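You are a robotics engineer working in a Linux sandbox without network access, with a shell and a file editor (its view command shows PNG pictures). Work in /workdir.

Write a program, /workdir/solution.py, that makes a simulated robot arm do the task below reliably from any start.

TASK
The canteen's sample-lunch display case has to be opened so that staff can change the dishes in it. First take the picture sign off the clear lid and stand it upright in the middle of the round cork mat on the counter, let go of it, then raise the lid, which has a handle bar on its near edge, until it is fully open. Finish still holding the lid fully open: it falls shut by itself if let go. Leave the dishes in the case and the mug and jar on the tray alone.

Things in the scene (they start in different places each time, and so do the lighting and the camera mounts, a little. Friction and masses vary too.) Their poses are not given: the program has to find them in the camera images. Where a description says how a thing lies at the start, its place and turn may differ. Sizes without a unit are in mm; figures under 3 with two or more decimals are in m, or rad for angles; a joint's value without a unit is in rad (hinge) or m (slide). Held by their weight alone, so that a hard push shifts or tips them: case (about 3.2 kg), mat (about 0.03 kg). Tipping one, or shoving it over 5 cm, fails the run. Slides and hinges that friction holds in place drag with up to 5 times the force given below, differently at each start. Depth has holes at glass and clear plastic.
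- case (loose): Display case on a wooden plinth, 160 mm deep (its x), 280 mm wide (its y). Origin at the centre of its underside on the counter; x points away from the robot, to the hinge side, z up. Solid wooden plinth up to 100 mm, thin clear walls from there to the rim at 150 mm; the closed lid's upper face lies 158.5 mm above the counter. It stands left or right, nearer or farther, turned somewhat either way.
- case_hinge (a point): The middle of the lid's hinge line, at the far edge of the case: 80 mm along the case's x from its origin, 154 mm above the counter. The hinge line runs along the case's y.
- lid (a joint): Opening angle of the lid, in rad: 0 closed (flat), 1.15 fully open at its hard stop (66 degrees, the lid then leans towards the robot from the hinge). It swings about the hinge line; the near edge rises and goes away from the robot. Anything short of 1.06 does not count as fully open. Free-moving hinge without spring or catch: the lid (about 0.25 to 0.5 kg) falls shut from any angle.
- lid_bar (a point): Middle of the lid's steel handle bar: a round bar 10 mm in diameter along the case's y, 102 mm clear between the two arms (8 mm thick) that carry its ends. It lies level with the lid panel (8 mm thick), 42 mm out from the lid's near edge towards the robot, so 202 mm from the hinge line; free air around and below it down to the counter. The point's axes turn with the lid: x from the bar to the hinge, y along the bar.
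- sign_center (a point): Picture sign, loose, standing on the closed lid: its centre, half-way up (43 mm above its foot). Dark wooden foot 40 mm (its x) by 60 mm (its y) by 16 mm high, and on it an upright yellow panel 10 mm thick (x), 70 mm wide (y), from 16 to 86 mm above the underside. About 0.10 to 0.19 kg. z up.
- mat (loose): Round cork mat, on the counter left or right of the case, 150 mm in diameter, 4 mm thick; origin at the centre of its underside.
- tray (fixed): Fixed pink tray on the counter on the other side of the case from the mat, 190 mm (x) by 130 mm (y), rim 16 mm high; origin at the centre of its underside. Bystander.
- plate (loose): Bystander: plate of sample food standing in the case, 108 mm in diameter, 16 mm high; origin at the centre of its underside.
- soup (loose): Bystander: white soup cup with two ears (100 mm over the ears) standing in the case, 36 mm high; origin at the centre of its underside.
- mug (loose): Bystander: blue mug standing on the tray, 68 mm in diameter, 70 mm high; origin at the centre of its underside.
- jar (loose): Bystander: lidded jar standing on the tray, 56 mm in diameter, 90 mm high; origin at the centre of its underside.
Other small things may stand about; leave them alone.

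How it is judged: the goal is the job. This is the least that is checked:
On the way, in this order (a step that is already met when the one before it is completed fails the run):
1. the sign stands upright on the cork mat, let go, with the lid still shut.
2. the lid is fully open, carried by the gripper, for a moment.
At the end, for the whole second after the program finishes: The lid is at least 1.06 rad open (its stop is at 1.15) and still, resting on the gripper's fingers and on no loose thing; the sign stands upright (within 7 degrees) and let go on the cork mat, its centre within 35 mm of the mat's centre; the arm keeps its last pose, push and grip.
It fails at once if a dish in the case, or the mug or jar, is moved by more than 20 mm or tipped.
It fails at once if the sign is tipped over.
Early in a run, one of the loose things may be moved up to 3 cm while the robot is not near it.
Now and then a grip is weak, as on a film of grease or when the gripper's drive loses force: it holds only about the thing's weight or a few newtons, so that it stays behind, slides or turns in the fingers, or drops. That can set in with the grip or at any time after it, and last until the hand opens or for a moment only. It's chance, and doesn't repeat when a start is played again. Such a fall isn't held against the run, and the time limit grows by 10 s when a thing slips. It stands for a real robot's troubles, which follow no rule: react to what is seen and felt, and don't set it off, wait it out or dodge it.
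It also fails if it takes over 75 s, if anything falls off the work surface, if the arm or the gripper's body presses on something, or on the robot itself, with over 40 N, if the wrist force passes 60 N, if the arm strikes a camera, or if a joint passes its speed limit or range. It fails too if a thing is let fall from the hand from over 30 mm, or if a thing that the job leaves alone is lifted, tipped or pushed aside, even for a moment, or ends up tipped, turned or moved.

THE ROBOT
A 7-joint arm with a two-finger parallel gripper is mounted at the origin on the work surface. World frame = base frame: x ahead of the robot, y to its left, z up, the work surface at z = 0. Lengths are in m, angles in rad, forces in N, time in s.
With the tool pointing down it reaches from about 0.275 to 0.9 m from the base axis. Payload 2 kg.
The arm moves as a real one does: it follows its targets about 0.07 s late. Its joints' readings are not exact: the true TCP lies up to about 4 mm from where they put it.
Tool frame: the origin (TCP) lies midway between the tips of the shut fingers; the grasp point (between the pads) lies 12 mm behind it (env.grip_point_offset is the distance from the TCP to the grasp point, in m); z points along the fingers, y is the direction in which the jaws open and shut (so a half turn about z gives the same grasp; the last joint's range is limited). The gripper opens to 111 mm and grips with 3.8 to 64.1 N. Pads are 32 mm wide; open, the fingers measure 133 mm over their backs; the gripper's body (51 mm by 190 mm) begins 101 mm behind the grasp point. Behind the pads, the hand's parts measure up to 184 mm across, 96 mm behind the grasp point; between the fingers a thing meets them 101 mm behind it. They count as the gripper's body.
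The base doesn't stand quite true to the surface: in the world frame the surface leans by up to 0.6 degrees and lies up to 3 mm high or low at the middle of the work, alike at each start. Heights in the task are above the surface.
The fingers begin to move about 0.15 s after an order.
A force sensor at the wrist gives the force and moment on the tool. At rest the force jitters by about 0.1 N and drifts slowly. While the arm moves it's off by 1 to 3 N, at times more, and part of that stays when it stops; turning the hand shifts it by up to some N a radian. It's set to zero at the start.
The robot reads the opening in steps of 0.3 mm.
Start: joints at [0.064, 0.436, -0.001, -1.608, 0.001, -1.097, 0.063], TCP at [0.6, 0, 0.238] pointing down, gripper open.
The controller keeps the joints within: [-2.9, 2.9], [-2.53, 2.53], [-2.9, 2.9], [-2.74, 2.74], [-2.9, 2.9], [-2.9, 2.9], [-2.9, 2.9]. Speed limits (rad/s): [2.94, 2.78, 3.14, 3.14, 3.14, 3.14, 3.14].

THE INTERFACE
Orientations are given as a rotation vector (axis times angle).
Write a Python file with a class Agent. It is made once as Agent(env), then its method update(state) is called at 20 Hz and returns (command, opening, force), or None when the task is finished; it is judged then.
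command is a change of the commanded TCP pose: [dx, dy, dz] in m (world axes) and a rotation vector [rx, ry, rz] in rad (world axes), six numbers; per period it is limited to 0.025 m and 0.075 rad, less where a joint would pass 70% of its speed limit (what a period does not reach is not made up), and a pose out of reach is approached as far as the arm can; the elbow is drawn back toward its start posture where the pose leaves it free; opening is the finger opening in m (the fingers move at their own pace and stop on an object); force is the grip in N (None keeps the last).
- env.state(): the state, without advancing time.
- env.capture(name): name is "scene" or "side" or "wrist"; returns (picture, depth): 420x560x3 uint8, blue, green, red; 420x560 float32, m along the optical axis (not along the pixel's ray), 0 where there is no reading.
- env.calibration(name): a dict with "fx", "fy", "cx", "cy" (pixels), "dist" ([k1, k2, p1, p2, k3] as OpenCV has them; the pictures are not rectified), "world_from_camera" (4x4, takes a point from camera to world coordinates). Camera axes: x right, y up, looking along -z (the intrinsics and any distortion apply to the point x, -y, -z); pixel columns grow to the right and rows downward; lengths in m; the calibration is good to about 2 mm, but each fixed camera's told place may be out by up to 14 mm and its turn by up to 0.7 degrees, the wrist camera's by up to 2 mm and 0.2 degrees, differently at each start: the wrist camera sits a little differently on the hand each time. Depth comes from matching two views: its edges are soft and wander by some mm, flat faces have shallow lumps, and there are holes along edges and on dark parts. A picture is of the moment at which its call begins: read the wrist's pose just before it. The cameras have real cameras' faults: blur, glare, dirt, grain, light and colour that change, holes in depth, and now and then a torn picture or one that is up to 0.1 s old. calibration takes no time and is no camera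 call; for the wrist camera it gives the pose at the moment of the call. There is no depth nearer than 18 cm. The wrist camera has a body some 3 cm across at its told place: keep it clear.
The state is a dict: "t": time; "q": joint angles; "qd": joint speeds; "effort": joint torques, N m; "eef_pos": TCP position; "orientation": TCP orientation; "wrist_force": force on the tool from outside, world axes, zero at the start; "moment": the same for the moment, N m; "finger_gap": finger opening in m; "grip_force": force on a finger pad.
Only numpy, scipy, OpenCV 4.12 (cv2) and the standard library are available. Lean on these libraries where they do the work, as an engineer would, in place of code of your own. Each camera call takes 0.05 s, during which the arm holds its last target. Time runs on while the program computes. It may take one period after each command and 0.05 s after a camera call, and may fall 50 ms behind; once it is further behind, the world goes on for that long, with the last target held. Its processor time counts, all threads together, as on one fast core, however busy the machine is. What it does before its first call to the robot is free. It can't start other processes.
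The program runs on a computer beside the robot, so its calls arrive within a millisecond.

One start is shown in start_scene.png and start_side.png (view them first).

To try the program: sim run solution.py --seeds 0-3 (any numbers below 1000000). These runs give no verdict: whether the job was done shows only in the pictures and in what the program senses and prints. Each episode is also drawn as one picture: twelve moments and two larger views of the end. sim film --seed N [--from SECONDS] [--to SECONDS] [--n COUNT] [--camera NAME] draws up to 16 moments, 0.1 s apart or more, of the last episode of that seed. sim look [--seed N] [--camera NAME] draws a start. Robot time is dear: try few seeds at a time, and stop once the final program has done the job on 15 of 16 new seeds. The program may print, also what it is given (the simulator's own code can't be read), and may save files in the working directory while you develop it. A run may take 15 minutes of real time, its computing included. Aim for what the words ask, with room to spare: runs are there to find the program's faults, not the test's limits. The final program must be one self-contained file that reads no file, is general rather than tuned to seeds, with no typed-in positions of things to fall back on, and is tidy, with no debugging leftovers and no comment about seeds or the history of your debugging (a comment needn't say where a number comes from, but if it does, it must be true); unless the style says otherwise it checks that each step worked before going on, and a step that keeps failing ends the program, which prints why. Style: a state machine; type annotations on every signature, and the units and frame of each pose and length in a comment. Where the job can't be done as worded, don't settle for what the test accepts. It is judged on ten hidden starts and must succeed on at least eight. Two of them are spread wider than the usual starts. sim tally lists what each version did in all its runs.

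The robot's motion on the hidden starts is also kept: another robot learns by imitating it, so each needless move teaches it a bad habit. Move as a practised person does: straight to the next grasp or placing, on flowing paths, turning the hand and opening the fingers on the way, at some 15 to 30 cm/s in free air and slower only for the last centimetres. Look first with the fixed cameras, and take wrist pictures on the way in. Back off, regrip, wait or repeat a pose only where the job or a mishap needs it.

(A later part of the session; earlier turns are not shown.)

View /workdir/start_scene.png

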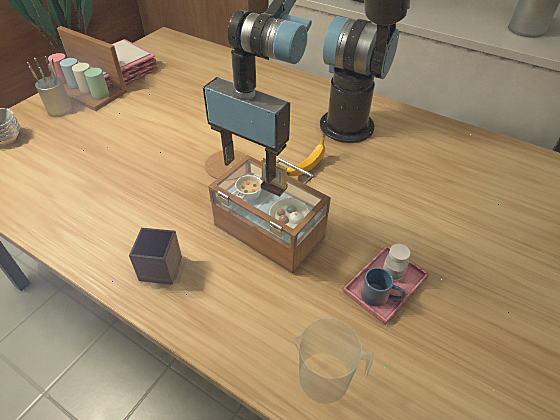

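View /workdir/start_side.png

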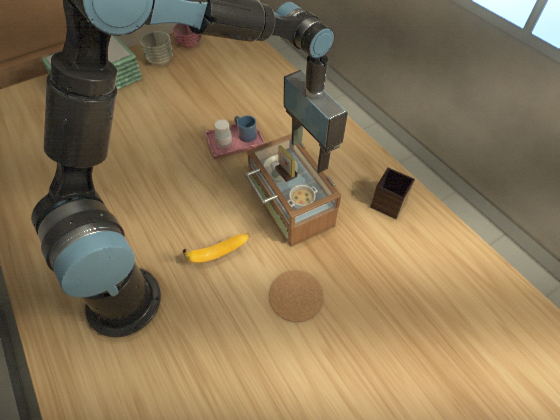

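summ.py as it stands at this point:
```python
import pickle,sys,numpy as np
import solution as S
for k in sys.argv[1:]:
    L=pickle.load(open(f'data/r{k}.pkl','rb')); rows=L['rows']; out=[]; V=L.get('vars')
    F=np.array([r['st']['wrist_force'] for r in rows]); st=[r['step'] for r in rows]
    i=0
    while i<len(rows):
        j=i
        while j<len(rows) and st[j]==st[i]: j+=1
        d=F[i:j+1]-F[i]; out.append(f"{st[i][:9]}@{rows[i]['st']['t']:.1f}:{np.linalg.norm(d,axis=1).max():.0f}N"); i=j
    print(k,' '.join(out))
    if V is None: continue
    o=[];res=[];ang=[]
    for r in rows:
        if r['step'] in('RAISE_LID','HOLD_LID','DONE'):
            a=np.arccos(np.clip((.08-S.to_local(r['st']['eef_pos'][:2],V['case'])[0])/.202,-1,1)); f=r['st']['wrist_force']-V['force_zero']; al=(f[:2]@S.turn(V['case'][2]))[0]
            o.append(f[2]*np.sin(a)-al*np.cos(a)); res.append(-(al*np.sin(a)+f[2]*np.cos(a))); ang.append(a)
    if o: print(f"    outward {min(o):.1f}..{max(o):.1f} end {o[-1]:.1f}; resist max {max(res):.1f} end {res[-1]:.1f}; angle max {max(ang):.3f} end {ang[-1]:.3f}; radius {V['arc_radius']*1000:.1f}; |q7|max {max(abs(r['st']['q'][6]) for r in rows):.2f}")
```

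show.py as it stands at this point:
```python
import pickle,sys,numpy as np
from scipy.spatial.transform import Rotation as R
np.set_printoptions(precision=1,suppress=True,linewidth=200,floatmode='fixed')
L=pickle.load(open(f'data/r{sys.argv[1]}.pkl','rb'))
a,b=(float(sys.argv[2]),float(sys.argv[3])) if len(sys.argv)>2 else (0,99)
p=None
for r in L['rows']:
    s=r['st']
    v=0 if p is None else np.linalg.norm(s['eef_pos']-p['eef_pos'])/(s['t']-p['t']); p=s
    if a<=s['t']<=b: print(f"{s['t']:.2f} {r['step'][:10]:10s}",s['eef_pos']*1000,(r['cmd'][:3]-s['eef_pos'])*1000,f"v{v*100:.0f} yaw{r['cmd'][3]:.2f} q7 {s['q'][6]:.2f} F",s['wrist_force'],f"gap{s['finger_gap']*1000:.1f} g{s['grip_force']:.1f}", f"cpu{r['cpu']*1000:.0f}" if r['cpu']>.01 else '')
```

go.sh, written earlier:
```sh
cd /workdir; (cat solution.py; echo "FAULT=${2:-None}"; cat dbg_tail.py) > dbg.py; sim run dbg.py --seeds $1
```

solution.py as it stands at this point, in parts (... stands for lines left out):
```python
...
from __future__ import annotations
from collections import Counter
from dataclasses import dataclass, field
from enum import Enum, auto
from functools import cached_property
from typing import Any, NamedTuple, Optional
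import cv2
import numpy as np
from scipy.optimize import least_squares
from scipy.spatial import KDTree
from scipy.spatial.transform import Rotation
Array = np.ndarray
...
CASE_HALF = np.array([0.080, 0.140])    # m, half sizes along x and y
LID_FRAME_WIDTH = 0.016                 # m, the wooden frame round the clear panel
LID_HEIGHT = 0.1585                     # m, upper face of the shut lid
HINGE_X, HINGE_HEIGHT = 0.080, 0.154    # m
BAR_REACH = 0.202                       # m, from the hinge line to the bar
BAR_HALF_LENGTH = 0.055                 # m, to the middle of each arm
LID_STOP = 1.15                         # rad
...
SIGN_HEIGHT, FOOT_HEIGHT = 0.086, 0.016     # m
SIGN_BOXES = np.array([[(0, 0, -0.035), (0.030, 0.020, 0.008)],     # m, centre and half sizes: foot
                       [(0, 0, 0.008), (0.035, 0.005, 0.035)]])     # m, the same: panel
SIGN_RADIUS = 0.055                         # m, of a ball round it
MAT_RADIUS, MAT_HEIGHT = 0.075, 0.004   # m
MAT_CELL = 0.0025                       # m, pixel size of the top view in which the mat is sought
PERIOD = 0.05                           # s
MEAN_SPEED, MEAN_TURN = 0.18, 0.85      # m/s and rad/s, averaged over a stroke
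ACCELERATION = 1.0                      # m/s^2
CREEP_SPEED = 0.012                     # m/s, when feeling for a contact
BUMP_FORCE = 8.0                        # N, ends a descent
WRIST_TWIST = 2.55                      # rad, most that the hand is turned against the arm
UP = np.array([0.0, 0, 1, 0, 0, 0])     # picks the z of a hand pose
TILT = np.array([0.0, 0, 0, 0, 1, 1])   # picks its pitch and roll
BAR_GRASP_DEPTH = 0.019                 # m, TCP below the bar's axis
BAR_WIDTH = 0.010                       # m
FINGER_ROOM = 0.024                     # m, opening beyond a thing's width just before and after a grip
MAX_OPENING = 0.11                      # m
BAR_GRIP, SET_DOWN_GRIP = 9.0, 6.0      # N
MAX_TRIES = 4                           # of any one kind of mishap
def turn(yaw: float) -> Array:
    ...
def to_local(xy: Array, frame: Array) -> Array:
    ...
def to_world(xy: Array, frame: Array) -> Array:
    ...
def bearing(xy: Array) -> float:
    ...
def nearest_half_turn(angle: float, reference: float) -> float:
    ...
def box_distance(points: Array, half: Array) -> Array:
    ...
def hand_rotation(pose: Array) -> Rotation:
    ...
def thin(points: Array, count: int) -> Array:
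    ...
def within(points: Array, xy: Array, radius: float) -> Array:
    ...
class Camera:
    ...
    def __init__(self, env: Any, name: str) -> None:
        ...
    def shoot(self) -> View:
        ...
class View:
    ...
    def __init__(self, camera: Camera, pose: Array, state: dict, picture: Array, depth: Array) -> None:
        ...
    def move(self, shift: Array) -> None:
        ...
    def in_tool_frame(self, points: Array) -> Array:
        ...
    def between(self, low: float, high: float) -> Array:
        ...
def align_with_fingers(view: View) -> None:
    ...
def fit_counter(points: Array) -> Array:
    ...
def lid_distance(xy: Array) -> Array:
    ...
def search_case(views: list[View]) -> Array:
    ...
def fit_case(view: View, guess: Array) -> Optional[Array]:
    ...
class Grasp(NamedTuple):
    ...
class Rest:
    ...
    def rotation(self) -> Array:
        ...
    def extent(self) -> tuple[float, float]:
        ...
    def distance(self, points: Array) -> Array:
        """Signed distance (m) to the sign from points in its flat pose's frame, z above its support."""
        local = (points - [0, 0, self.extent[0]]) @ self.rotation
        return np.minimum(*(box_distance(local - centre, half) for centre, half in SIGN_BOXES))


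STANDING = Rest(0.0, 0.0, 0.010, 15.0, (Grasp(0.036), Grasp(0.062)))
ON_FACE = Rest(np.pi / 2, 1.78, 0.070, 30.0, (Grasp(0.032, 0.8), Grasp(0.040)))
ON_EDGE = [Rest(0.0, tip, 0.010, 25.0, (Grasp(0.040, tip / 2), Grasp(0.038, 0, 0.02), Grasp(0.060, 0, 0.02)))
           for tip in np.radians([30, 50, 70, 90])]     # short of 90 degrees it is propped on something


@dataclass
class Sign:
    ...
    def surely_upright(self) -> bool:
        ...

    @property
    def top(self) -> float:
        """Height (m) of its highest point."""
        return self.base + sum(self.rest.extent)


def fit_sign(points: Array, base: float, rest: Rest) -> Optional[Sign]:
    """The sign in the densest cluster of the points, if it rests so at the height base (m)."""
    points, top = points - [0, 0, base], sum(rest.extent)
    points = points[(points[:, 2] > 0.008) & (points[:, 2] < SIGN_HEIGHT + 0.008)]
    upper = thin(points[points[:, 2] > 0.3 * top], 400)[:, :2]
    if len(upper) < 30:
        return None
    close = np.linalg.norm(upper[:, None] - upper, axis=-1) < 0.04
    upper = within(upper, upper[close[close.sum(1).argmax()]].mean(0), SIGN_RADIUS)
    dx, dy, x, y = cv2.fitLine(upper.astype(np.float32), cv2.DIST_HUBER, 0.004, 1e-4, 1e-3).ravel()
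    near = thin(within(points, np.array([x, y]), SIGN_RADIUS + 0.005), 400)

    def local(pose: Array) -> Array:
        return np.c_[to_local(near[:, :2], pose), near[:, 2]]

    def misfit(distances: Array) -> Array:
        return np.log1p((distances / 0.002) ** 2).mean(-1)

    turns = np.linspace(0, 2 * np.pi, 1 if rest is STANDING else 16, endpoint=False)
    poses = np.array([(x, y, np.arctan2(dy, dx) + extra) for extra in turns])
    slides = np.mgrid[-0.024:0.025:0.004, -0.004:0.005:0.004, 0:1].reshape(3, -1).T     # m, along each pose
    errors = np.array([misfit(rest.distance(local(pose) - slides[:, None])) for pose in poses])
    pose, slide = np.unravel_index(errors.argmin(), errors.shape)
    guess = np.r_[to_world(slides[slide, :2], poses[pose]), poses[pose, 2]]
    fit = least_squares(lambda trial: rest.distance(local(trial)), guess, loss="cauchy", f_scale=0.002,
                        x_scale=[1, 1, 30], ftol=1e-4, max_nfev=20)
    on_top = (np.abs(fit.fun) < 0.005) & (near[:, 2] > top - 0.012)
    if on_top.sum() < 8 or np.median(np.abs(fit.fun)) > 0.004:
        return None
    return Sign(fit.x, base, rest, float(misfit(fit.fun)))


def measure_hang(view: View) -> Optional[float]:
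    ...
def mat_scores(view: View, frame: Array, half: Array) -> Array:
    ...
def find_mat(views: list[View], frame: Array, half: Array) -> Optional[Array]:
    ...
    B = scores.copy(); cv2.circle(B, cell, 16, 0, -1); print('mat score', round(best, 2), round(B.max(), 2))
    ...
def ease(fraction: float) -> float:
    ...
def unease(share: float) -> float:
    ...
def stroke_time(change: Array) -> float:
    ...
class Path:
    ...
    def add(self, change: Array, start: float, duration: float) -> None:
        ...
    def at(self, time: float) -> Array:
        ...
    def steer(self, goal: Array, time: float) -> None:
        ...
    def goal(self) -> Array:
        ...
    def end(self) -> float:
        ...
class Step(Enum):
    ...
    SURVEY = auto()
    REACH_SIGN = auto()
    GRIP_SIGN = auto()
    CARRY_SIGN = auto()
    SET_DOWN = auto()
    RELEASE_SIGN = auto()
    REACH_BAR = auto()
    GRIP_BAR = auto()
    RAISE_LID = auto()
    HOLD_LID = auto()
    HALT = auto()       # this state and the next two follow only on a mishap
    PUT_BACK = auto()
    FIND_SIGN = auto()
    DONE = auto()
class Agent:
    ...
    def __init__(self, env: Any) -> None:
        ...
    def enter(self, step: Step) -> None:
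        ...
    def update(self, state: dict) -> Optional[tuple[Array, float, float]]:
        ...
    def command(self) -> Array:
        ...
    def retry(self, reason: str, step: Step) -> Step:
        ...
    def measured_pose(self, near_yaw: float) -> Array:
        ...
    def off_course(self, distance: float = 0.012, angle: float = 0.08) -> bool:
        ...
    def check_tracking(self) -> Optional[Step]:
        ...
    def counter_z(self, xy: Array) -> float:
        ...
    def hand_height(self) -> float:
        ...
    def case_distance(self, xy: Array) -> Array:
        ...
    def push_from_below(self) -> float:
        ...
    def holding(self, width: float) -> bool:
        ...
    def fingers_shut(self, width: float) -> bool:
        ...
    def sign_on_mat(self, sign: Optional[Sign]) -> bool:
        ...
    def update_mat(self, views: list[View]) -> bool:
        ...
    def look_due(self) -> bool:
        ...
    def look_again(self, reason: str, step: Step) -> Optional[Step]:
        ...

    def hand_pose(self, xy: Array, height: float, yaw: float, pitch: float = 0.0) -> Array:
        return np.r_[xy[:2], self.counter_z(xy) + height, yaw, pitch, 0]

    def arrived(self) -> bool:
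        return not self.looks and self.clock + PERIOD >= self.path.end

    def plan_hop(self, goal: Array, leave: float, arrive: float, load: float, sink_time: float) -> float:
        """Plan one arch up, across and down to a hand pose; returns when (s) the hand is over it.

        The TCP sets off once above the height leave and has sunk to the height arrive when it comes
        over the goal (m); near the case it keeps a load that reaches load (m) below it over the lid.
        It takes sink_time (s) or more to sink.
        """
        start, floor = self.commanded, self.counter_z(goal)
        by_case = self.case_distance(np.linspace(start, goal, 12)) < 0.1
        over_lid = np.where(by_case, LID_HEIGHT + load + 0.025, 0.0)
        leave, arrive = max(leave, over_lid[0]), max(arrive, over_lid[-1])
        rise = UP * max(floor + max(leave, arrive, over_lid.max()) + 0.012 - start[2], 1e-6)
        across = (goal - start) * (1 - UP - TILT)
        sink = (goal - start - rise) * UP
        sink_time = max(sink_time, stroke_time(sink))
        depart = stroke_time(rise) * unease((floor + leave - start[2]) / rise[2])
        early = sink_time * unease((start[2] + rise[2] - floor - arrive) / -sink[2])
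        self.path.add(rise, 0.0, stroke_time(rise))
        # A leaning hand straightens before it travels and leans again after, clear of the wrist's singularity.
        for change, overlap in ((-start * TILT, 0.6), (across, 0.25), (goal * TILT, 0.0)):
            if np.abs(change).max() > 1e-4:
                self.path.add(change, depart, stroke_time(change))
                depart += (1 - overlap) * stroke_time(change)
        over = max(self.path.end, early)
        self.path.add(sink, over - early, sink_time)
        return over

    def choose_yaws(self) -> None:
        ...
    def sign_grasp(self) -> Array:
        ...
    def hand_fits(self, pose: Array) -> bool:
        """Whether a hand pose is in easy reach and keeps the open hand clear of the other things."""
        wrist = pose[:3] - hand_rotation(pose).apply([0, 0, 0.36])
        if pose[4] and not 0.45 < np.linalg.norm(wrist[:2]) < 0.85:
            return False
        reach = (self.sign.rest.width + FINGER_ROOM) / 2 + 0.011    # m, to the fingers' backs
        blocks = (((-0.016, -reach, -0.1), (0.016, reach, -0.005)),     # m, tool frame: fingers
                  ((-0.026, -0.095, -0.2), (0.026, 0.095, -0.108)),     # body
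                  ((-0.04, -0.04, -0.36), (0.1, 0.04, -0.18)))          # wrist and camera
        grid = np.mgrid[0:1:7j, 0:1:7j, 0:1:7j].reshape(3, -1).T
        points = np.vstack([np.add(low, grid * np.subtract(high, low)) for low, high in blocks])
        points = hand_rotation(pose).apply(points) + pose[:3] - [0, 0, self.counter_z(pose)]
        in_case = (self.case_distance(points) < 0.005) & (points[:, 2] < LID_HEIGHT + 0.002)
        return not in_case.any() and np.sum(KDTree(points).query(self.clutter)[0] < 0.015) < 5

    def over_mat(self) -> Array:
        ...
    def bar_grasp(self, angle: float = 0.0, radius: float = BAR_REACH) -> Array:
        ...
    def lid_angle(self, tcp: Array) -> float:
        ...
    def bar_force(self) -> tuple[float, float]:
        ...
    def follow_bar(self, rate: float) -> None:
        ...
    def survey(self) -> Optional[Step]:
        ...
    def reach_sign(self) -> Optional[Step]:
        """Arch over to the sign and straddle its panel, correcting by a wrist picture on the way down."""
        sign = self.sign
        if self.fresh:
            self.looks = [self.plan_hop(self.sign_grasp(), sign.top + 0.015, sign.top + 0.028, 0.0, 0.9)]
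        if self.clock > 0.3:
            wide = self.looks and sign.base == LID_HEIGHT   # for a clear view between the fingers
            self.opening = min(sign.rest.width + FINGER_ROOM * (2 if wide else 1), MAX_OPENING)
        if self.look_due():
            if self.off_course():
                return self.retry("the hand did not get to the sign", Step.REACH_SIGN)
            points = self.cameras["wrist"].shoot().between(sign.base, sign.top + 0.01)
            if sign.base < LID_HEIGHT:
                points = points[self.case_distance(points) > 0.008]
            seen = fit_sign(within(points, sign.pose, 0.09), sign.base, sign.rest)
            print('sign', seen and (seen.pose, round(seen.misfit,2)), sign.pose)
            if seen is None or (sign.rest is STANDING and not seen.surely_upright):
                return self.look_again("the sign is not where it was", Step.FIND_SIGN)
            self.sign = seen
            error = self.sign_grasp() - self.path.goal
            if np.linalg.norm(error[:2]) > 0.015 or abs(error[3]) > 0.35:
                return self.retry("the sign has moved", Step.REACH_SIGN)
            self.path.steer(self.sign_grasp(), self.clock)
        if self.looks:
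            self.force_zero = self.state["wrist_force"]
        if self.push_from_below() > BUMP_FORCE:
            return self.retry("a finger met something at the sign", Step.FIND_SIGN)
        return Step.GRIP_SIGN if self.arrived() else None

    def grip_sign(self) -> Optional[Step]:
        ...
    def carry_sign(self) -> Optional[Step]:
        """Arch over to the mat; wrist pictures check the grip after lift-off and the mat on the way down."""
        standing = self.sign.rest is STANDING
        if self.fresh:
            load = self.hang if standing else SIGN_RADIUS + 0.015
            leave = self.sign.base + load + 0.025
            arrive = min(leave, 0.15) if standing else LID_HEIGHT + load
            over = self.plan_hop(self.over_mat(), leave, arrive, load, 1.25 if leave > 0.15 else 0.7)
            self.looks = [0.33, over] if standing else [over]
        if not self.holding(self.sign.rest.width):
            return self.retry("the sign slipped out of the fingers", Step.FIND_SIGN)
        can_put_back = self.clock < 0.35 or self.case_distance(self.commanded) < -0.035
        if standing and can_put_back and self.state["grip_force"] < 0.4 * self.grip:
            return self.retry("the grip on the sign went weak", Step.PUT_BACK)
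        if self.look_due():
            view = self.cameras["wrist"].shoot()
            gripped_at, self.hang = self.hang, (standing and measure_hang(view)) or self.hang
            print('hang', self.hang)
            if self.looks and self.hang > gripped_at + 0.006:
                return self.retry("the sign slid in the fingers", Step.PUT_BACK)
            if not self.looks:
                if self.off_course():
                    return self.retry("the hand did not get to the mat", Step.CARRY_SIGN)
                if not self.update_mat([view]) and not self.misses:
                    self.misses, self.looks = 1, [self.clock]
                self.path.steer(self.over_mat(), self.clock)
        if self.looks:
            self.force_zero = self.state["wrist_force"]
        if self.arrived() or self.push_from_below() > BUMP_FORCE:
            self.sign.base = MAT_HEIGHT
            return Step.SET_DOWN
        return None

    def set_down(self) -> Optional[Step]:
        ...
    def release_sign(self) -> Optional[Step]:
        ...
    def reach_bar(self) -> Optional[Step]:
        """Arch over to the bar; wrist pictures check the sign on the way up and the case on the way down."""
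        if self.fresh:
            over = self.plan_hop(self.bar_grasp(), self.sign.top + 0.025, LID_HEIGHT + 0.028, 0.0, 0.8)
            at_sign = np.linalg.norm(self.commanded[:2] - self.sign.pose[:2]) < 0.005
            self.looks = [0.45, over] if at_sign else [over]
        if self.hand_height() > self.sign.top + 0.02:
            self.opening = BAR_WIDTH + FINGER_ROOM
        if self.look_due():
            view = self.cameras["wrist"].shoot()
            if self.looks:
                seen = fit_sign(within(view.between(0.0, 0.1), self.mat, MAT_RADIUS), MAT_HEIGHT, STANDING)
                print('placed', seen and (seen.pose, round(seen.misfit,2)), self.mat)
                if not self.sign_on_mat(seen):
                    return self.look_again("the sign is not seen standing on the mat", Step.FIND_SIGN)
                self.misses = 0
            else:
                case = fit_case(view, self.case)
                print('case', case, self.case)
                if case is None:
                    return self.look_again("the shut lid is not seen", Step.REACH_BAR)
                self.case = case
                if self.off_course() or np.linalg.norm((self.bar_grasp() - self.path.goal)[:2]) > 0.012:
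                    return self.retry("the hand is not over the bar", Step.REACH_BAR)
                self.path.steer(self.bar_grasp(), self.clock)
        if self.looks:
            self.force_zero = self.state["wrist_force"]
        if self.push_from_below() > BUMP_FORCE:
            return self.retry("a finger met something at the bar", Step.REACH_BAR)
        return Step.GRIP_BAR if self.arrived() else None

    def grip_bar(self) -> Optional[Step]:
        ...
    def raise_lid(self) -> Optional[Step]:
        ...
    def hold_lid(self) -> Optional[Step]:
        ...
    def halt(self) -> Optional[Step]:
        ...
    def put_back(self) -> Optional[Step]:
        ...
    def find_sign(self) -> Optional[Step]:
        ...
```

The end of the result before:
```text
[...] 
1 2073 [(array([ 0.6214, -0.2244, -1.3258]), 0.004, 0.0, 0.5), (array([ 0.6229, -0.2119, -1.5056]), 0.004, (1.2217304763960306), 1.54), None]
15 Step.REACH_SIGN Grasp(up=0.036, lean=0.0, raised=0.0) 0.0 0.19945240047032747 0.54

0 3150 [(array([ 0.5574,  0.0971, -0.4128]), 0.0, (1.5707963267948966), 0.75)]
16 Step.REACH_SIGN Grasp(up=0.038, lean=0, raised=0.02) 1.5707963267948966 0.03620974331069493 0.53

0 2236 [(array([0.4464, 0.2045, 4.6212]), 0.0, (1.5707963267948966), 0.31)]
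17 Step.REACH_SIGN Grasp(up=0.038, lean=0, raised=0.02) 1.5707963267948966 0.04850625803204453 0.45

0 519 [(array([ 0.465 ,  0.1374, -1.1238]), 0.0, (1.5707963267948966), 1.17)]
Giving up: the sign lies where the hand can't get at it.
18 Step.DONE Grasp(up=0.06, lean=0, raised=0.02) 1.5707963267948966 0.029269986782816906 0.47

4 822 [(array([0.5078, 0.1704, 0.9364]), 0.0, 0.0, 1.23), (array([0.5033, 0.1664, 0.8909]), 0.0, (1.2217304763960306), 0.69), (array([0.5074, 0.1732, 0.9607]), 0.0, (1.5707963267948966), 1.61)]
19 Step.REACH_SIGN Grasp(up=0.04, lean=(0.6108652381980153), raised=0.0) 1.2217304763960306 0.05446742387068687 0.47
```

```bash
cd /workdir; sed -i 's/np.linalg.norm(wrist\[:2\]) < 0.85/np.linalg.norm(wrist[:2]) < 0.9/' solution.py; F='grep -v -e score -e pad -e hang'; bash go.sh 14 "('CARRY_SIGN',1.2,0.4)" | $F;  bash go.sh 17 "('CARRY_SIGN',1.2,0.4)" | $F; bash go.sh 18 "('CARRY_SIGN',0.55,0.4)" | $F; bash go.sh 19 "('RAISE_LID',0.0,0.9)" | $F; python3 summ.py 20 21 22 23
```

```text
seed 14: ran (6.86 s, 0.31 s of it while the program computed)
  peaks (forces smoothed over 0.04 s; joint_speed as a share of its limit): {'wrist_N': 4.01, 'joint_speed': 0.53}
  printed:
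    data/r20.pkl
    sign (array([0.5596, 0.0976, 0.0794]), 0.14) [0.5599 0.0992 0.1092]
    FAULT at 3.5833
    At 4.2 s the sign slipped out of the fingers; trying again.
    3 4894 [None, None, None, (array([ 0.4699,  0.2219, -0.0927]), 0.0, 1.78, 0.32), None, None, None, None, None, None, None, None]
    Giving up: the sign lies where the hand can't get at it.
seed 14 drawn, picture: /workdir/pics/film_33_14.png
1 run
seed 17: ran (30.41 s, 0.46 s of it while the program computed)
  peaks (forces smoothed over 0.04 s; joint_speed as a share of its limit): {'wrist_N': 24.2, 'joint_speed': 0.55}
  printed:
    data/r21.pkl
    sign (array([ 0.6135, -0.0113, -1.292 ]), 0.09) [ 0.6136 -0.0102 -1.2903]
    FAULT at 4.3167
    At 5.0 s the sign slipped out of the fingers; trying again.
    5 2299 [None, None, None, None, None, None, None, None, None, None, None, (array([ 0.5205,  0.1007, -1.3092]), 0.0, np.float64(1.5707963267948966), 0.38)]
    sign (array([ 0.5235,  0.1014, -1.3175]), 0.09) [ 0.5205  0.1007 -1.3092]
    At 14.8 s the sign still lies on its side; trying again.
    0 2792 [None, None, None, None, None, None, None, None, None, None, None, (array([0.4613, 0.2584, 2.0843]), 0.004, np.float64(1.5707963267948966), 0.38)]
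    sign (array([0.5033, 0.2416, 6.6504]), 0.53) [0.4613 0.2584 2.0843]
    At 20.2 s the sign has moved; trying again.
    sign (array([0.4636, 0.2587, 2.0643]), 0.11) [0.5033 0.2416 6.6504]
    At 23.1 s the sign has moved; trying again.
    sign (array([0.503 , 0.2411, 6.6861]), 0.53) [0.4636 0.2587 2.0643]
    At 26.1 s the sign has moved; trying again.
    sign (array([0.4635, 0.2587, 2.0618]), 0.1) [0.503  0.2411 6.6861]
    Giving up after 4 tries: the sign has moved.
seed 17 drawn, picture: /workdir/pics/film_34_17.png
1 run
seed 18: ran (6.83 s, 0.78 s of it while the program computed)
  peaks (forces smoothed over 0.04 s; joint_speed as a share of its limit): {'wrist_N': 3.03, 'joint_speed': 0.52}
  printed:
    data/r22.pkl
    sign (array([ 0.7078,  0.0136, -0.733 ]), 0.12) [ 0.7066  0.0132 -0.7122]
    FAULT at 3.2167
    At 3.9 s the sign slipped out of the fingers; trying again.
    0 2825 [None, None, None, (array([0.7139, 0.1414, 1.0903]), 0.0, 1.78, 0.35), None, None, None, None, None, None, None, None]
    Giving up: the sign lies where the hand can't get at it.
seed 18 drawn, picture: /workdir/pics/film_35_18.png
1 run
seed 19: ran (16.12 s, 0.37 s of it while the program computed)
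  peaks (forces smoothed over 0.04 s; joint_speed as a share of its limit): {'wrist_N': 11.49, 'joint_speed': 0.51}
  printed:
    data/r23.pkl
    sign (array([0.5753, 0.1165, 0.0301]), 0.1) [0.5765 0.1168 0.0065]
    placed (array([ 0.3472,  0.3754, -1.2679]), 0.09) [0.347  0.3757]
    case [0.5569 0.1521 0.2788] [0.5588 0.1527 0.2764]
    FAULT at 9.2167
    At 10.4 s the bar slipped out of the fingers; trying again.
    case [0.5568 0.1521 0.2726] [0.5569 0.1521 0.2788]
    Done: the sign stands on the mat and the lid is held open at 1.15 rad.
seed 19 drawn, picture: /workdir/pics/film_36_19.png
1 run
20 REACH_SIG@0.1:2N GRIP_SIGN@2.1:2N CARRY_SIG@2.4:3N HALT@4.2:6N FIND_SIGN@4.5:1N DONE@5.3:0N
    outward -1.3..-1.3 end -1.3; resist max -0.4 end -0.4; angle max 0.792 end 0.792; radius 202.0; |q7|max 1.93
21 REACH_SIG@0.0:2N GRIP_SIGN@2.8:1N CARRY_SIG@3.1:3N HALT@5.0:5N FIND_SIGN@5.3:1N REACH_SIG@6.1:2N GRIP_SIGN@8.0:2N CARRY_SIG@8.3:4N SET_DOWN@14.1:26N RELEASE_S@14.6:24N HALT@14.8:1N FIND_SIGN@15.1:1N REACH_SIG@16.2:3N HALT@20.2:3N REACH_SIG@20.5:3N HALT@23.1:1N REACH_SIG@23.5:3N HALT@26.1:2N REACH_SIG@26.4:3N DONE@29.1:0N
    outward 1.2..1.2 end 1.2; resist max 0.6 end 0.6; angle max 0.000 end 0.000; radius 202.0; |q7|max 2.21
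22 REACH_SIG@0.1:2N GRIP_SIGN@2.3:2N CARRY_SIG@2.6:6N HALT@3.9:2N FIND_SIGN@4.2:1N DONE@5.0:0N
    outward -0.0..-0.0 end -0.0; resist max -0.0 end -0.0; angle max 0.766 end 0.766; radius 202.0; |q7|max 1.89
23 REACH_SIG@0.1:2N GRIP_SIGN@2.2:1N CARRY_SIG@2.5:2N SET_DOWN@5.5:16N RELEASE_S@6.1:13N REACH_BAR@6.3:2N GRIP_BAR@8.9:3N RAISE_LID@9.2:5N HALT@10.4:2N REACH_BAR@10.7:2N GRIP_BAR@11.6:4N RAISE_LID@11.9:11N HOLD_LID@14.3:9N DONE@14.8:0N
    outward -2.9..8.7 end 0.8; resist max 4.8 end 1.2; angle max 1.147 end 1.146; radius 208.0; |q7|max 2.14
```

```bash
cd /workdir; python3 show.py 22 2.9 4.2; python3 show.py 23 9.9 11.8; python3 -c "
import cv2,numpy as np
cv2.imwrite('pics/t2.png',np.vstack([cv2.imread(f'pics/{k}.png')[675:] for k in ('film_33_14','film_34_17','film_35_18','film_36_19')]))"
```

View /workdir/pics/t2.png

```text
2.92 CARRY_SIGN [707.2  13.5 217.7] [ 0.4  2.3 13.9] v15 yaw-0.74 q7 0.80 F [ 1.3  0.3 -1.0] gap9.8 g15.0 
2.97 CARRY_SIGN [708.0  13.6 225.5] [-0.8  5.1  8.5] v16 yaw-0.76 q7 0.80 F [ 0.8 -0.5 -0.9] gap9.8 g15.0 cpu42
3.07 CARRY_SIGN [709.2  14.8 235.3] [-2.4  8.3 -1.0] v10 yaw-0.78 q7 0.81 F [ 1.4 -0.3 -0.5] gap9.8 g15.0 
3.12 CARRY_SIGN [708.7  16.4 236.3] [-2.5 12.2 -2.0] v4 yaw-0.81 q7 0.83 F [ 1.1 -0.7 -1.1] gap9.8 g15.0 
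3.17 CARRY_SIGN [707.8  19.4 236.4] [-2.4 15.8 -2.1] v6 yaw-0.84 q7 0.85 F [ 0.9 -0.8 -2.1] gap9.8 g15.0 
3.22 CARRY_SIGN [707.3  24.2 236.6] [-2.8 18.8 -2.2] v10 yaw-0.88 q7 0.88 F [ 0.6 -0.9 -1.4] gap9.8 g15.0 
3.27 CARRY_SIGN [706.6  30.5 236.7] [-3.1 21.4 -2.4] v13 yaw-0.93 q7 0.92 F [ 0.9 -0.4 -0.9] gap9.8 g15.0 
3.32 CARRY_SIGN [705.7  38.0 236.8] [-3.3 23.6 -2.5] v15 yaw-0.97 q7 0.97 F [ 0.6 -0.4 -1.2] gap9.8 g15.0 
3.37 CARRY_SIGN [704.5  46.6 236.7] [-3.4 25.6 -2.4] v17 yaw-1.03 q7 1.02 F [ 0.5 -0.7 -1.4] gap9.8 g15.0 
3.42 CARRY_SIGN [703.2  56.2 236.6] [-3.3 27.4 -2.3] v19 yaw-1.09 q7 1.08 F [ 0.8  0.1 -0.2] gap11.7 g0.0 
3.47 CARRY_SIGN [702.0  66.8 236.6] [-3.5 28.7 -2.3] v21 yaw-1.15 q7 1.14 F [1.0 5.6 1.9] gap12.2 g2.6 
3.52 CARRY_SIGN [700.8  78.1 236.7] [-3.8 29.9 -2.4] v23 yaw-1.21 q7 1.21 F [ 0.9 -0.1 -0.0] gap12.5 g0.2 
3.57 CARRY_SIGN [699.8  90.1 236.7] [-4.1 30.9 -2.4] v24 yaw-1.27 q7 1.28 F [ 0.5 -0.2  0.4] gap12.5 g0.2 
3.62 CARRY_SIGN [698.5 102.6 236.8] [-4.3 31.5 -2.5] v25 yaw-1.34 q7 1.35 F [ 0.9 -0.2 -0.2] gap12.5 g0.2 
3.67 CARRY_SIGN [696.9 115.6 236.8] [-4.3 31.7 -2.5] v26 yaw-1.41 q7 1.43 F [0.7 0.2 0.0] gap12.5 g0.0 
3.72 CARRY_SIGN [695.3 128.9 236.8] [-4.2 31.7 -2.5] v27 yaw-1.47 q7 1.51 F [ 0.9  0.7 -0.2] gap12.5 g0.0 
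3.77 CARRY_SIGN [693.7 142.4 236.8] [-4.1 31.3 -2.5] v27 yaw-1.54 q7 1.59 F [ 0.9 -0.4 -1.2] gap12.5 g0.0 
3.82 CARRY_SIGN [692.2 155.9 236.8] [-4.0 30.7 -2.4] v27 yaw-1.60 q7 1.67 F [ 0.8 -0.3 -0.2] gap6.5 g0.0 
3.87 HALT       [690.7 169.3 236.7] [-2.5 17.3  1.0] v27 yaw-1.60 q7 1.75 F [1.6 0.9 0.4] gap2.2 g0.0 
3.92 HALT       [689.1 182.1 236.7] [-0.9  4.4  1.0] v26 yaw-1.60 q7 1.82 F [ 0.2  2.4 -0.3] gap0.8 g0.0 
3.97 HALT       [687.6 190.7 237.2] [ 0.6 -4.2  1.0] v17 yaw-1.60 q7 1.85 F [ 0.4  3.0 -0.2] gap0.5 g0.0 
4.02 HALT       [687.1 193.4 237.7] [ 1.1 -6.9  0.5] v6 yaw-1.60 q7 1.86 F [1.1 2.2 0.1] gap0.5 g0.0 
4.07 HALT       [687.5 192.1 238.2] [ 0.7 -5.6 -0.1] v3 yaw-1.60 q7 1.86 F [ 1.1  1.5 -0.2] gap0.5 g0.0 
4.12 HALT       [688.4 189.1 238.8] [-0.2 -2.6 -0.6] v6 yaw-1.60 q7 1.86 F [1.3 0.7 0.2] gap0.5 g0.0 
4.17 FIND_SIGN  [688.9 186.2 239.1] [0.0 0.0 0.0] v6 yaw-1.60 q7 1.86 F [ 1.4  0.2 -0.1] gap0.5 g0.0 
9.92 RAISE_LID  [455.1 123.0 212.6] [ 8.8  2.5 17.3] v18 yaw-1.29 q7 1.58 F [ 0.4 -0.3 -0.6] gap12.5 g0.0 
9.97 RAISE_LID  [458.5 124.1 220.9] [ 9.7  2.6 16.8] v18 yaw-1.29 q7 1.58 F [ 0.2  0.3 -0.6] gap12.5 g0.0 
10.02 RAISE_LID  [462.3 125.2 229.1] [10.5  2.9 16.4] v18 yaw-1.29 q7 1.58 F [-0.3  0.3 -0.9] gap12.5 g0.0 
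10.07 RAISE_LID  [466.5 126.4 237.0] [11.3  3.1 15.9] v18 yaw-1.29 q7 1.59 F [-0.1  0.0 -0.8] gap12.5 g0.0 
10.12 RAISE_LID  [471.0 127.6 244.7] [12.1  3.3 15.4] v18 yaw-1.29 q7 1.59 F [-0.4 -0.2  0.8] gap12.5 g0.0 
10.17 RAISE_LID  [475.8 129.0 252.3] [12.6  3.5 14.5] v18 yaw-1.29 q7 1.59 F [-0.7 -0.6 -0.4] gap12.5 g0.0 
10.22 RAISE_LID  [481.0 130.5 260.0] [12.8  3.6 13.0] v19 yaw-1.29 q7 1.59 F [-0.8 -0.7  0.4] gap12.5 g0.0 
10.27 RAISE_LID  [486.4 132.0 267.4] [12.7  3.6 11.3] v19 yaw-1.29 q7 1.59 F [-0.8 -0.7 -0.6] gap12.5 g0.0 
10.32 RAISE_LID  [492.0 133.6 274.0] [12.4  3.5  9.7] v18 yaw-1.29 q7 1.59 F [-0.1 -0.8  0.3] gap6.5 g0.0 
10.37 HALT       [497.4 135.1 280.0] [7.0 2.0 3.8] v16 yaw-1.29 q7 1.59 F [ 0.1 -0.3  0.4] gap2.2 g0.0 
10.42 HALT       [502.6 136.5 284.9] [1.7 0.6 1.0] v15 yaw-1.29 q7 1.59 F [ 1.8 -0.2  1.0] gap0.8 g0.0 
10.47 HALT       [506.1 137.4 286.9] [-1.8 -0.3  1.0] v8 yaw-1.29 q7 1.59 F [1.9 0.3 0.8] gap0.5 g0.0 
10.52 HALT       [505.9 137.2 287.0] [-1.5 -0.1  0.9] v1 yaw-1.29 q7 1.59 F [ 0.8  0.4 -0.6] gap0.5 g0.0 
10.57 HALT       [504.2 136.6 287.2] [0.1 0.4 0.7] v4 yaw-1.29 q7 1.59 F [-0.4 -0.1 -0.5] gap0.5 g0.0 
10.62 HALT       [503.6 136.5 287.6] [0.7 0.5 0.3] v1 yaw-1.29 q7 1.59 F [-0.2 -0.3 -0.4] gap0.5 g0.0 
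10.67 REACH_BAR  [503.7 136.8 287.9] [-0.4 -0.1  0.0] v1 yaw-1.29 q7 1.59 F [ 0.1 -0.1 -0.4] gap0.5 g0.0 
10.72 REACH_BAR  [503.8 137.0 288.1] [-3.1 -1.1 -0.7] v1 yaw-1.29 q7 1.59 F [ 0.4  0.2 -0.4] gap0.5 g0.0 
10.77 REACH_BAR  [503.5 137.0 288.0] [-7.6 -2.4 -3.6] v1 yaw-1.29 q7 1.59 F [ 0.9  0.3 -0.4] gap0.5 g0.0 
10.82 REACH_BAR  [502.3 136.6 287.2] [-12.9  -3.9  -8.1] v3 yaw-1.29 q7 1.60 F [0.9 1.2 0.2] gap0.5 g0.0 
10.87 REACH_BAR  [499.1 135.4 284.8] [-17.6  -5.0 -13.3] v8 yaw-1.29 q7 1.60 F [1.9 0.5 0.5] gap6.8 g0.0 
10.92 REACH_BAR  [493.5 134.0 280.3] [-20.6  -6.0 -18.4] v15 yaw-1.29 q7 1.60 F [1.1 0.0 0.6] gap18.5 g0.0 
10.97 REACH_BAR  [486.0 131.8 273.8] [-21.8  -6.3 -23.0] v20 yaw-1.29 q7 1.60 F [ 0.4 -1.1  0.7] gap28.3 g0.0 
11.02 REACH_BAR  [477.4 129.1 265.4] [-21.4  -5.9 -27.1] v25 yaw-1.29 q7 1.60 F [ 0.2 -0.2  1.1] gap32.1 g0.0 
11.07 REACH_BAR  [468.4 126.3 255.4] [-19.4  -5.1 -30.3] v28 yaw-1.29 q7 1.60 F [-0.4 -0.4  1.2] gap33.2 g0.0 
11.12 REACH_BAR  [459.7 123.9 243.9] [-15.9  -4.1 -32.6] v29 yaw-1.29 q7 1.60 F [-1.1 -0.7  0.7] gap33.7 g0.0 
11.17 REACH_BAR  [451.8 121.9 231.3] [-11.3  -3.1 -33.9] v30 yaw-1.29 q7 1.60 F [-1.0 -1.1  0.2] gap34.0 g0.0 
11.22 REACH_BAR  [445.6 120.3 218.4] [ -6.0  -1.8 -34.2] v29 yaw-1.29 q7 1.59 F [-0.8 -0.4  0.8] gap34.0 g0.0 
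11.27 REACH_BAR  [441.4 119.3 205.1] [ -1.8  -0.8 -33.4] v28 yaw-1.29 q7 1.59 F [-0.7 -0.2  1.2] gap34.0 g0.0 cpu55
11.37 REACH_BAR  [437.1 117.6 183.7] [  2.4   1.1 -23.2] v22 yaw-1.29 q7 1.59 F [-1.3 -0.2 -0.9] gap34.0 g0.0 
11.42 REACH_BAR  [438.7 118.0 176.2] [  0.8   0.8 -25.2] v15 yaw-1.29 q7 1.59 F [ 0.6 -0.6  1.0] gap34.0 g0.0 
11.47 REACH_BAR  [440.7 118.8 166.8] [ -1.3   0.1 -23.4] v19 yaw-1.30 q7 1.58 F [ 1.3 -0.5  0.6] gap34.0 g0.0 
11.52 REACH_BAR  [440.7 119.0 156.5] [ -1.3   0.1 -18.5] v21 yaw-1.30 q7 1.58 F [-0.0  0.2 -0.6] gap34.0 g0.0 
11.57 REACH_BAR  [439.6 118.8 147.1] [ -0.2   0.4 -12.1] v19 yaw-1.30 q7 1.58 F [ 0.1 -0.4 -0.6] gap34.0 g0.0 
11.62 GRIP_BAR   [438.6 118.5 139.7] [ 0.7  0.7 -5.4] v15 yaw-1.30 q7 1.58 F [ 0.1 -0.4 -1.0] gap34.0 g0.0 
11.67 GRIP_BAR   [438.2 118.5 135.1] [ 1.1  0.8 -0.8] v9 yaw-1.30 q7 1.58 F [ 0.5 -0.2 -1.8] gap34.0 g0.0 
11.72 GRIP_BAR   [438.3 118.6 133.2] [1.0 0.6 1.1] v4 yaw-1.30 q7 1.58 F [-0.0 -0.1 -1.4] gap34.0 g0.0 
11.77 GRIP_BAR   [438.7 118.8 133.3] [0.6 0.5 1.1] v1 yaw-1.30 q7 1.58 F [ 0.6 -0.2 -0.8] gap34.0 g0.0
```

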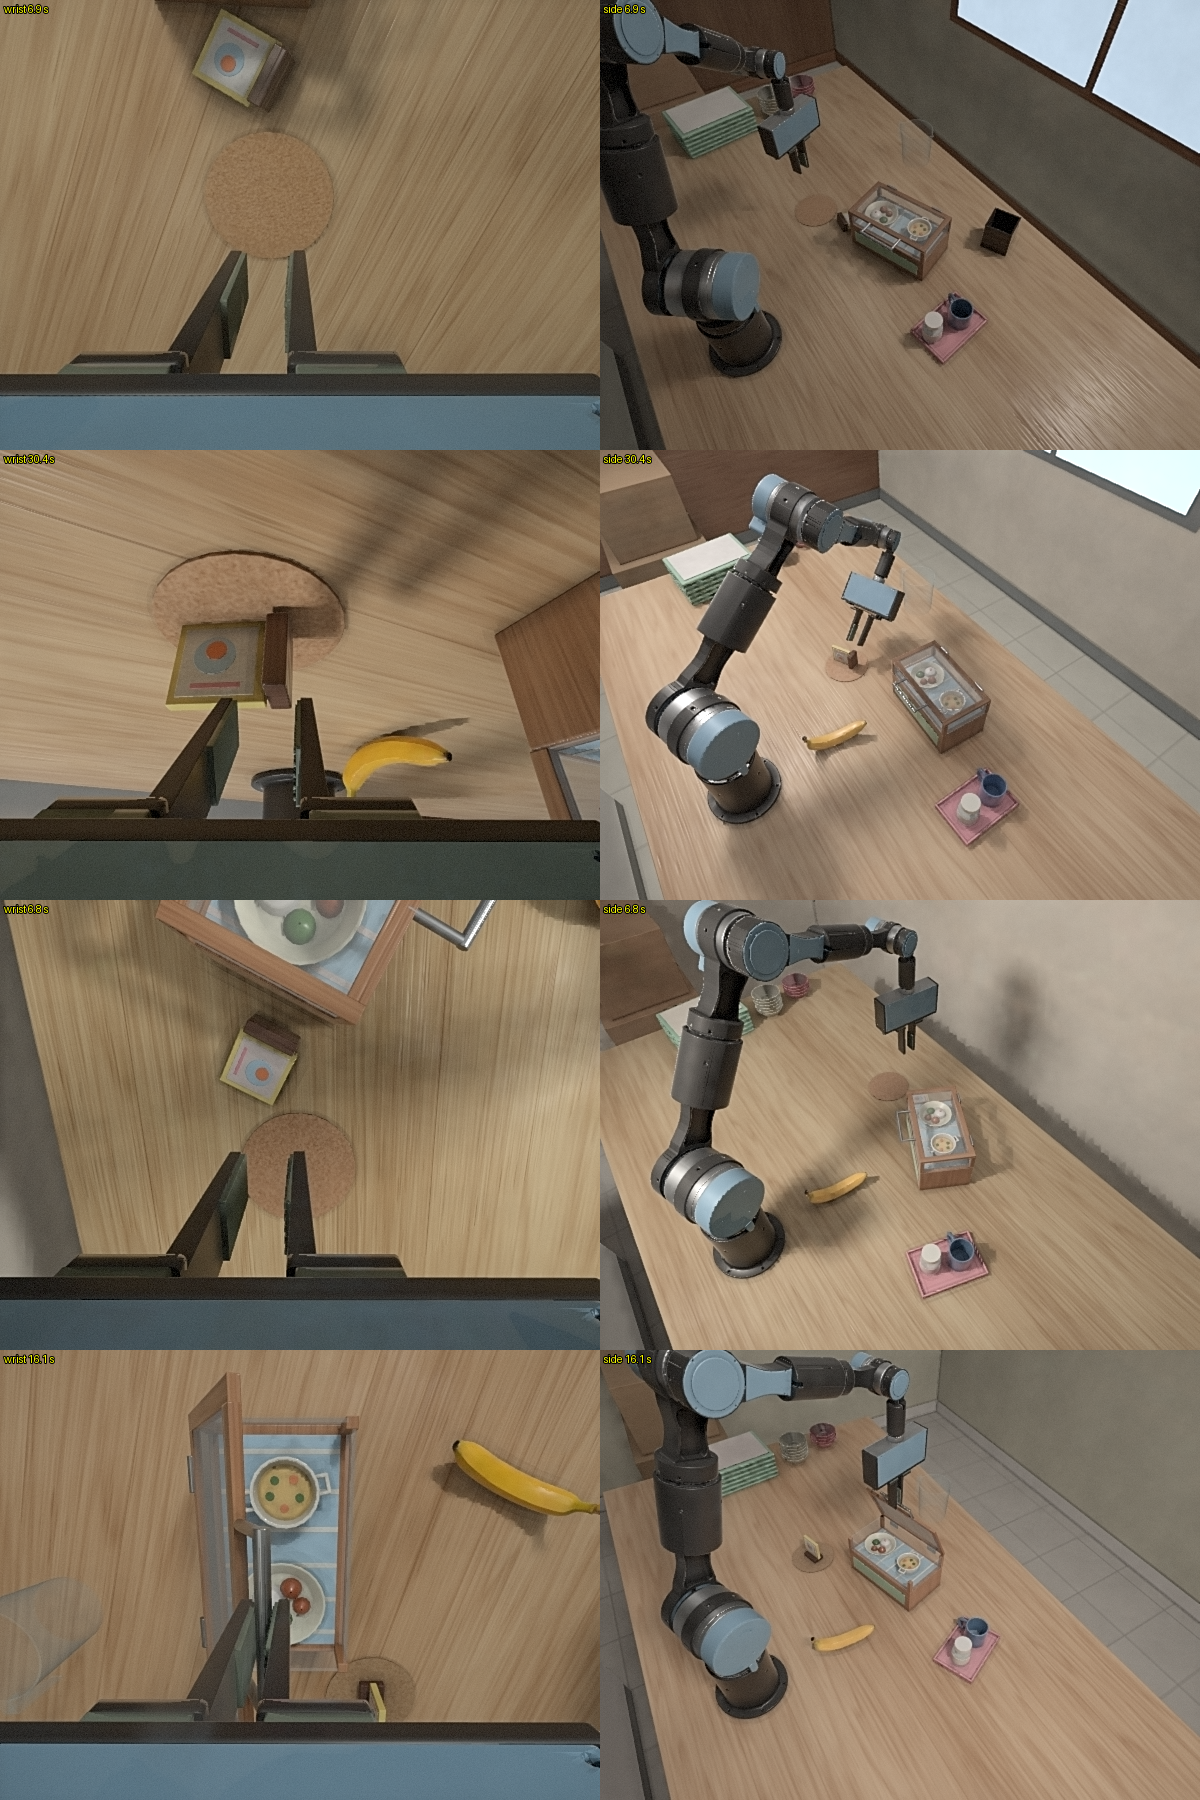

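```bash
cd /workdir; python3 - <<'E'
s=open('solution.py').read()
def rep(a,b):
    global s
    assert s.count(a)==1,(s.count(a),a); s=s.replace(a,b)
rep('''def fit_sign(points: Array, base: float, rest: Rest) -> Optional[Sign]:
    """The sign in the densest cluster of the points, if it rests so at the height base (m)."""
''','''def fit_sign(points: Array, base: float, rest: Rest, last: Optional[Array] = None) -> Optional[Sign]:
    """The sign in the densest cluster of the points, if it rests so at the height base (m).

    The search starts from the cluster's main direction and from the last known flat pose, if given.
    """
''')
rep('''    poses = np.array([(x, y, np.arctan2(dy, dx) + extra) for extra in turns])
''','''    poses = np.array([(x, y, np.arctan2(dy, dx) + extra) for extra in turns] + ([] if last is None else [last]))
''')
rep("within(points, sign.pose, 0.09), sign.base, sign.rest)","within(points, sign.pose, 0.09), sign.base, sign.rest, sign.pose)")
rep("(Grasp(0.032, 0.8), Grasp(0.040))","(Grasp(0.032, 0.8), Grasp(0.032, 0.6), Grasp(0.040))")
rep("load: float, sink_time: float) -> float:","load: float = 0.015) -> float:")
rep('''        It takes sink_time (s) or more to sink.
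''','')
rep("LID_HEIGHT + load + 0.025, 0.0)","LID_HEIGHT + load + 0.012, 0.0)")
rep("sink_time = max(sink_time, stroke_time(sink))","sink_time = stroke_time(sink) + 0.2")
rep("sign.top + 0.028, 0.0, 0.9)","sign.top + 0.028)")
rep("LID_HEIGHT + 0.028, 0.0, 0.8)","LID_HEIGHT + 0.028)")
rep("leave = self.sign.base + load + 0.025","leave = self.sign.base + load + 0.012")
rep("load, 1.25 if leave > 0.15 else 0.7)","load)")
rep("self.looks = [0.33, over] if standing","self.looks = [0.28, over] if standing")
open('solution.py','w').write(s)
E
F='grep -v -e score -e pad'; bash go.sh 17 "('CARRY_SIGN',1.05,0.4)" | $F; bash go.sh 18 "('CARRY_SIGN',0.25,0.4)" | $F;  bash go.sh 16 "('CARRY_SIGN',1.05,0.4)" | $F; python3 summ.py 24 25 26
```

```text
seed 17: ran (35.13 s, 0.68 s of it while the program computed)
  peaks (forces smoothed over 0.04 s; joint_speed as a share of its limit): {'wrist_N': 12.99, 'joint_speed': 0.55}
  printed:
    data/r24.pkl
    sign (array([ 0.6135, -0.0114, -1.3082]), 0.11) [ 0.6137 -0.0101 -1.2452]
    hang 0.03576806577678472
    FAULT at 4.2583
    At 5.0 s the sign slipped out of the fingers; trying again.
    0 4172 [None, None, None, None, None, None, None, None, None, None, None, (array([ 0.5676,  0.1064, -1.1417]), 0.0, np.float64(1.5707963267948966), 1.07)]
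    sign (array([ 0.576 ,  0.0972, -1.1439]), 0.95) [ 0.5676  0.1064 -1.1417]
    hang 0.05386072933832205
    At 14.8 s the sign still lies on its side; trying again.
    1 2278 [None, None, None, None, None, None, None, None, None, None, None, (array([0.4776, 0.2532, 2.1264]), 0.004, np.float64(1.5707963267948966), 0.39)]
    sign (array([0.4784, 0.2532, 2.0623]), 0.09) [0.4776 0.2532 2.1264]
    hang 0.04
    placed (array([ 0.4742,  0.2396, -1.0863]), 0.07) [0.4693 0.2489]
    case [ 0.6059 -0.0826 -0.0435] [ 0.6065 -0.0816 -0.0517]
    Done: the sign stands on the mat and the lid is held open at 1.13 rad.
seed 17 drawn, picture: /workdir/pics/film_37_17.png
1 run
seed 18: ran (17.99 s, 0.39 s of it while the program computed)
  peaks (forces smoothed over 0.04 s; joint_speed as a share of its limit): {'wrist_N': 14.33, 'joint_speed': 0.52}
  printed:
    data/r25.pkl
    sign (array([ 0.7077,  0.0137, -0.7221]), 0.12) [ 0.7068  0.0137 -0.6841]
    FAULT at 2.7417
    hang 0.03629345971690575
    hang 0.06665333774585037
    placed (array([0.6634, 0.261 , 1.0568]), 0.11) [0.6726 0.2799]
    placed (array([0.6638, 0.261 , 1.0677]), 0.12) [0.6726 0.2799]
    At 6.4 s the sign is not seen standing on the mat; trying again.
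    0 1966 [None, (array([0.664 , 0.2605, 1.0443]), 0.004, 0.0, 0.29), None, None, None, None, None, None, None, (array([0.6615, 0.2557, 1.0446]), 0.004, np.float64(1.2217304763960306), 1.73), None, None]
    sign (array([0.6634, 0.2598, 1.0822]), 0.1) [0.664  0.2605 1.0443]
    hang 0.03887690123519002
    hang 0.03881308746371259
    hang 0.03878342334839549
    placed (array([0.6745, 0.279 , 1.0532]), 0.1) [0.6726 0.2799]
    case [ 0.6296 -0.059  -0.4939] [ 0.6287 -0.0583 -0.5016]
    Done: the sign stands on the mat and the lid is held open at 1.14 rad.
seed 18 drawn, picture: /workdir/pics/film_38_18.png
1 run
seed 16: ran (6.63 s, 0.38 s of it while the program computed)
  peaks (forces smoothed over 0.04 s; joint_speed as a share of its limit): {'wrist_N': 2.58, 'joint_speed': 0.32}
  printed:
    data/r26.pkl
    sign (array([ 0.5521, -0.0579,  0.3296]), 0.22) [ 0.5513 -0.058   0.3101]
    hang 0.034636449311644224
    FAULT at 3.225
    At 3.9 s the sign slipped out of the fingers; trying again.
    0 2859 [None, None, None, (array([0.5759, 0.2583, 1.4084]), 0.0, 1.78, 0.39), None, None, None, None, None, None, None, None]
    Giving up: the sign lies where the hand can't get at it.
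seed 16 drawn, picture: /workdir/pics/film_39_16.png
1 run
24 REACH_SIG@0.1:2N GRIP_SIGN@2.9:1N CARRY_SIG@3.2:3N HALT@5.0:5N FIND_SIGN@5.3:1N REACH_SIG@6.1:2N GRIP_SIGN@8.2:1N CARRY_SIG@8.5:4N SET_DOWN@14.2:12N RELEASE_S@14.6:10N HALT@14.8:1N FIND_SIGN@15.1:2N REACH_SIG@16.2:4N GRIP_SIGN@20.7:3N CARRY_SIG@21.0:6N SET_DOWN@26.5:9N RELEASE_S@27.1:7N REACH_BAR@27.3:2N GRIP_BAR@30.5:4N RAISE_LID@30.8:12N HOLD_LID@33.3:12N DONE@33.8:0N
    outward -3.6..12.6 end 0.3; resist max 4.4 end 0.6; angle max 1.144 end 1.135; radius 207.3; |q7|max 2.14
25 REACH_SIG@0.1:2N GRIP_SIGN@2.2:1N CARRY_SIG@2.5:4N SET_DOWN@5.0:7N RELEASE_S@5.5:4N REACH_BAR@5.8:2N HALT@6.4:2N FIND_SIGN@6.7:1N REACH_SIG@7.5:2N GRIP_SIGN@8.8:1N CARRY_SIG@9.1:2N SET_DOWN@10.1:3N RELEASE_S@10.4:2N REACH_BAR@10.7:3N GRIP_BAR@13.5:5N RAISE_LID@13.8:13N HOLD_LID@16.1:9N DONE@16.7:0N
    outward -3.8..9.4 end -3.8; resist max 4.9 end 0.5; angle max 1.146 end 1.144; radius 208.5; |q7|max 2.55
26 REACH_SIG@0.0:2N GRIP_SIGN@1.9:1N CARRY_SIG@2.2:3N HALT@3.9:3N FIND_SIGN@4.2:1N DONE@5.0:0N
    outward 0.2..0.2 end 0.2; resist max 0.4 end 0.4; angle max 0.805 end 0.805; radius 202.0; |q7|max 0.80
```

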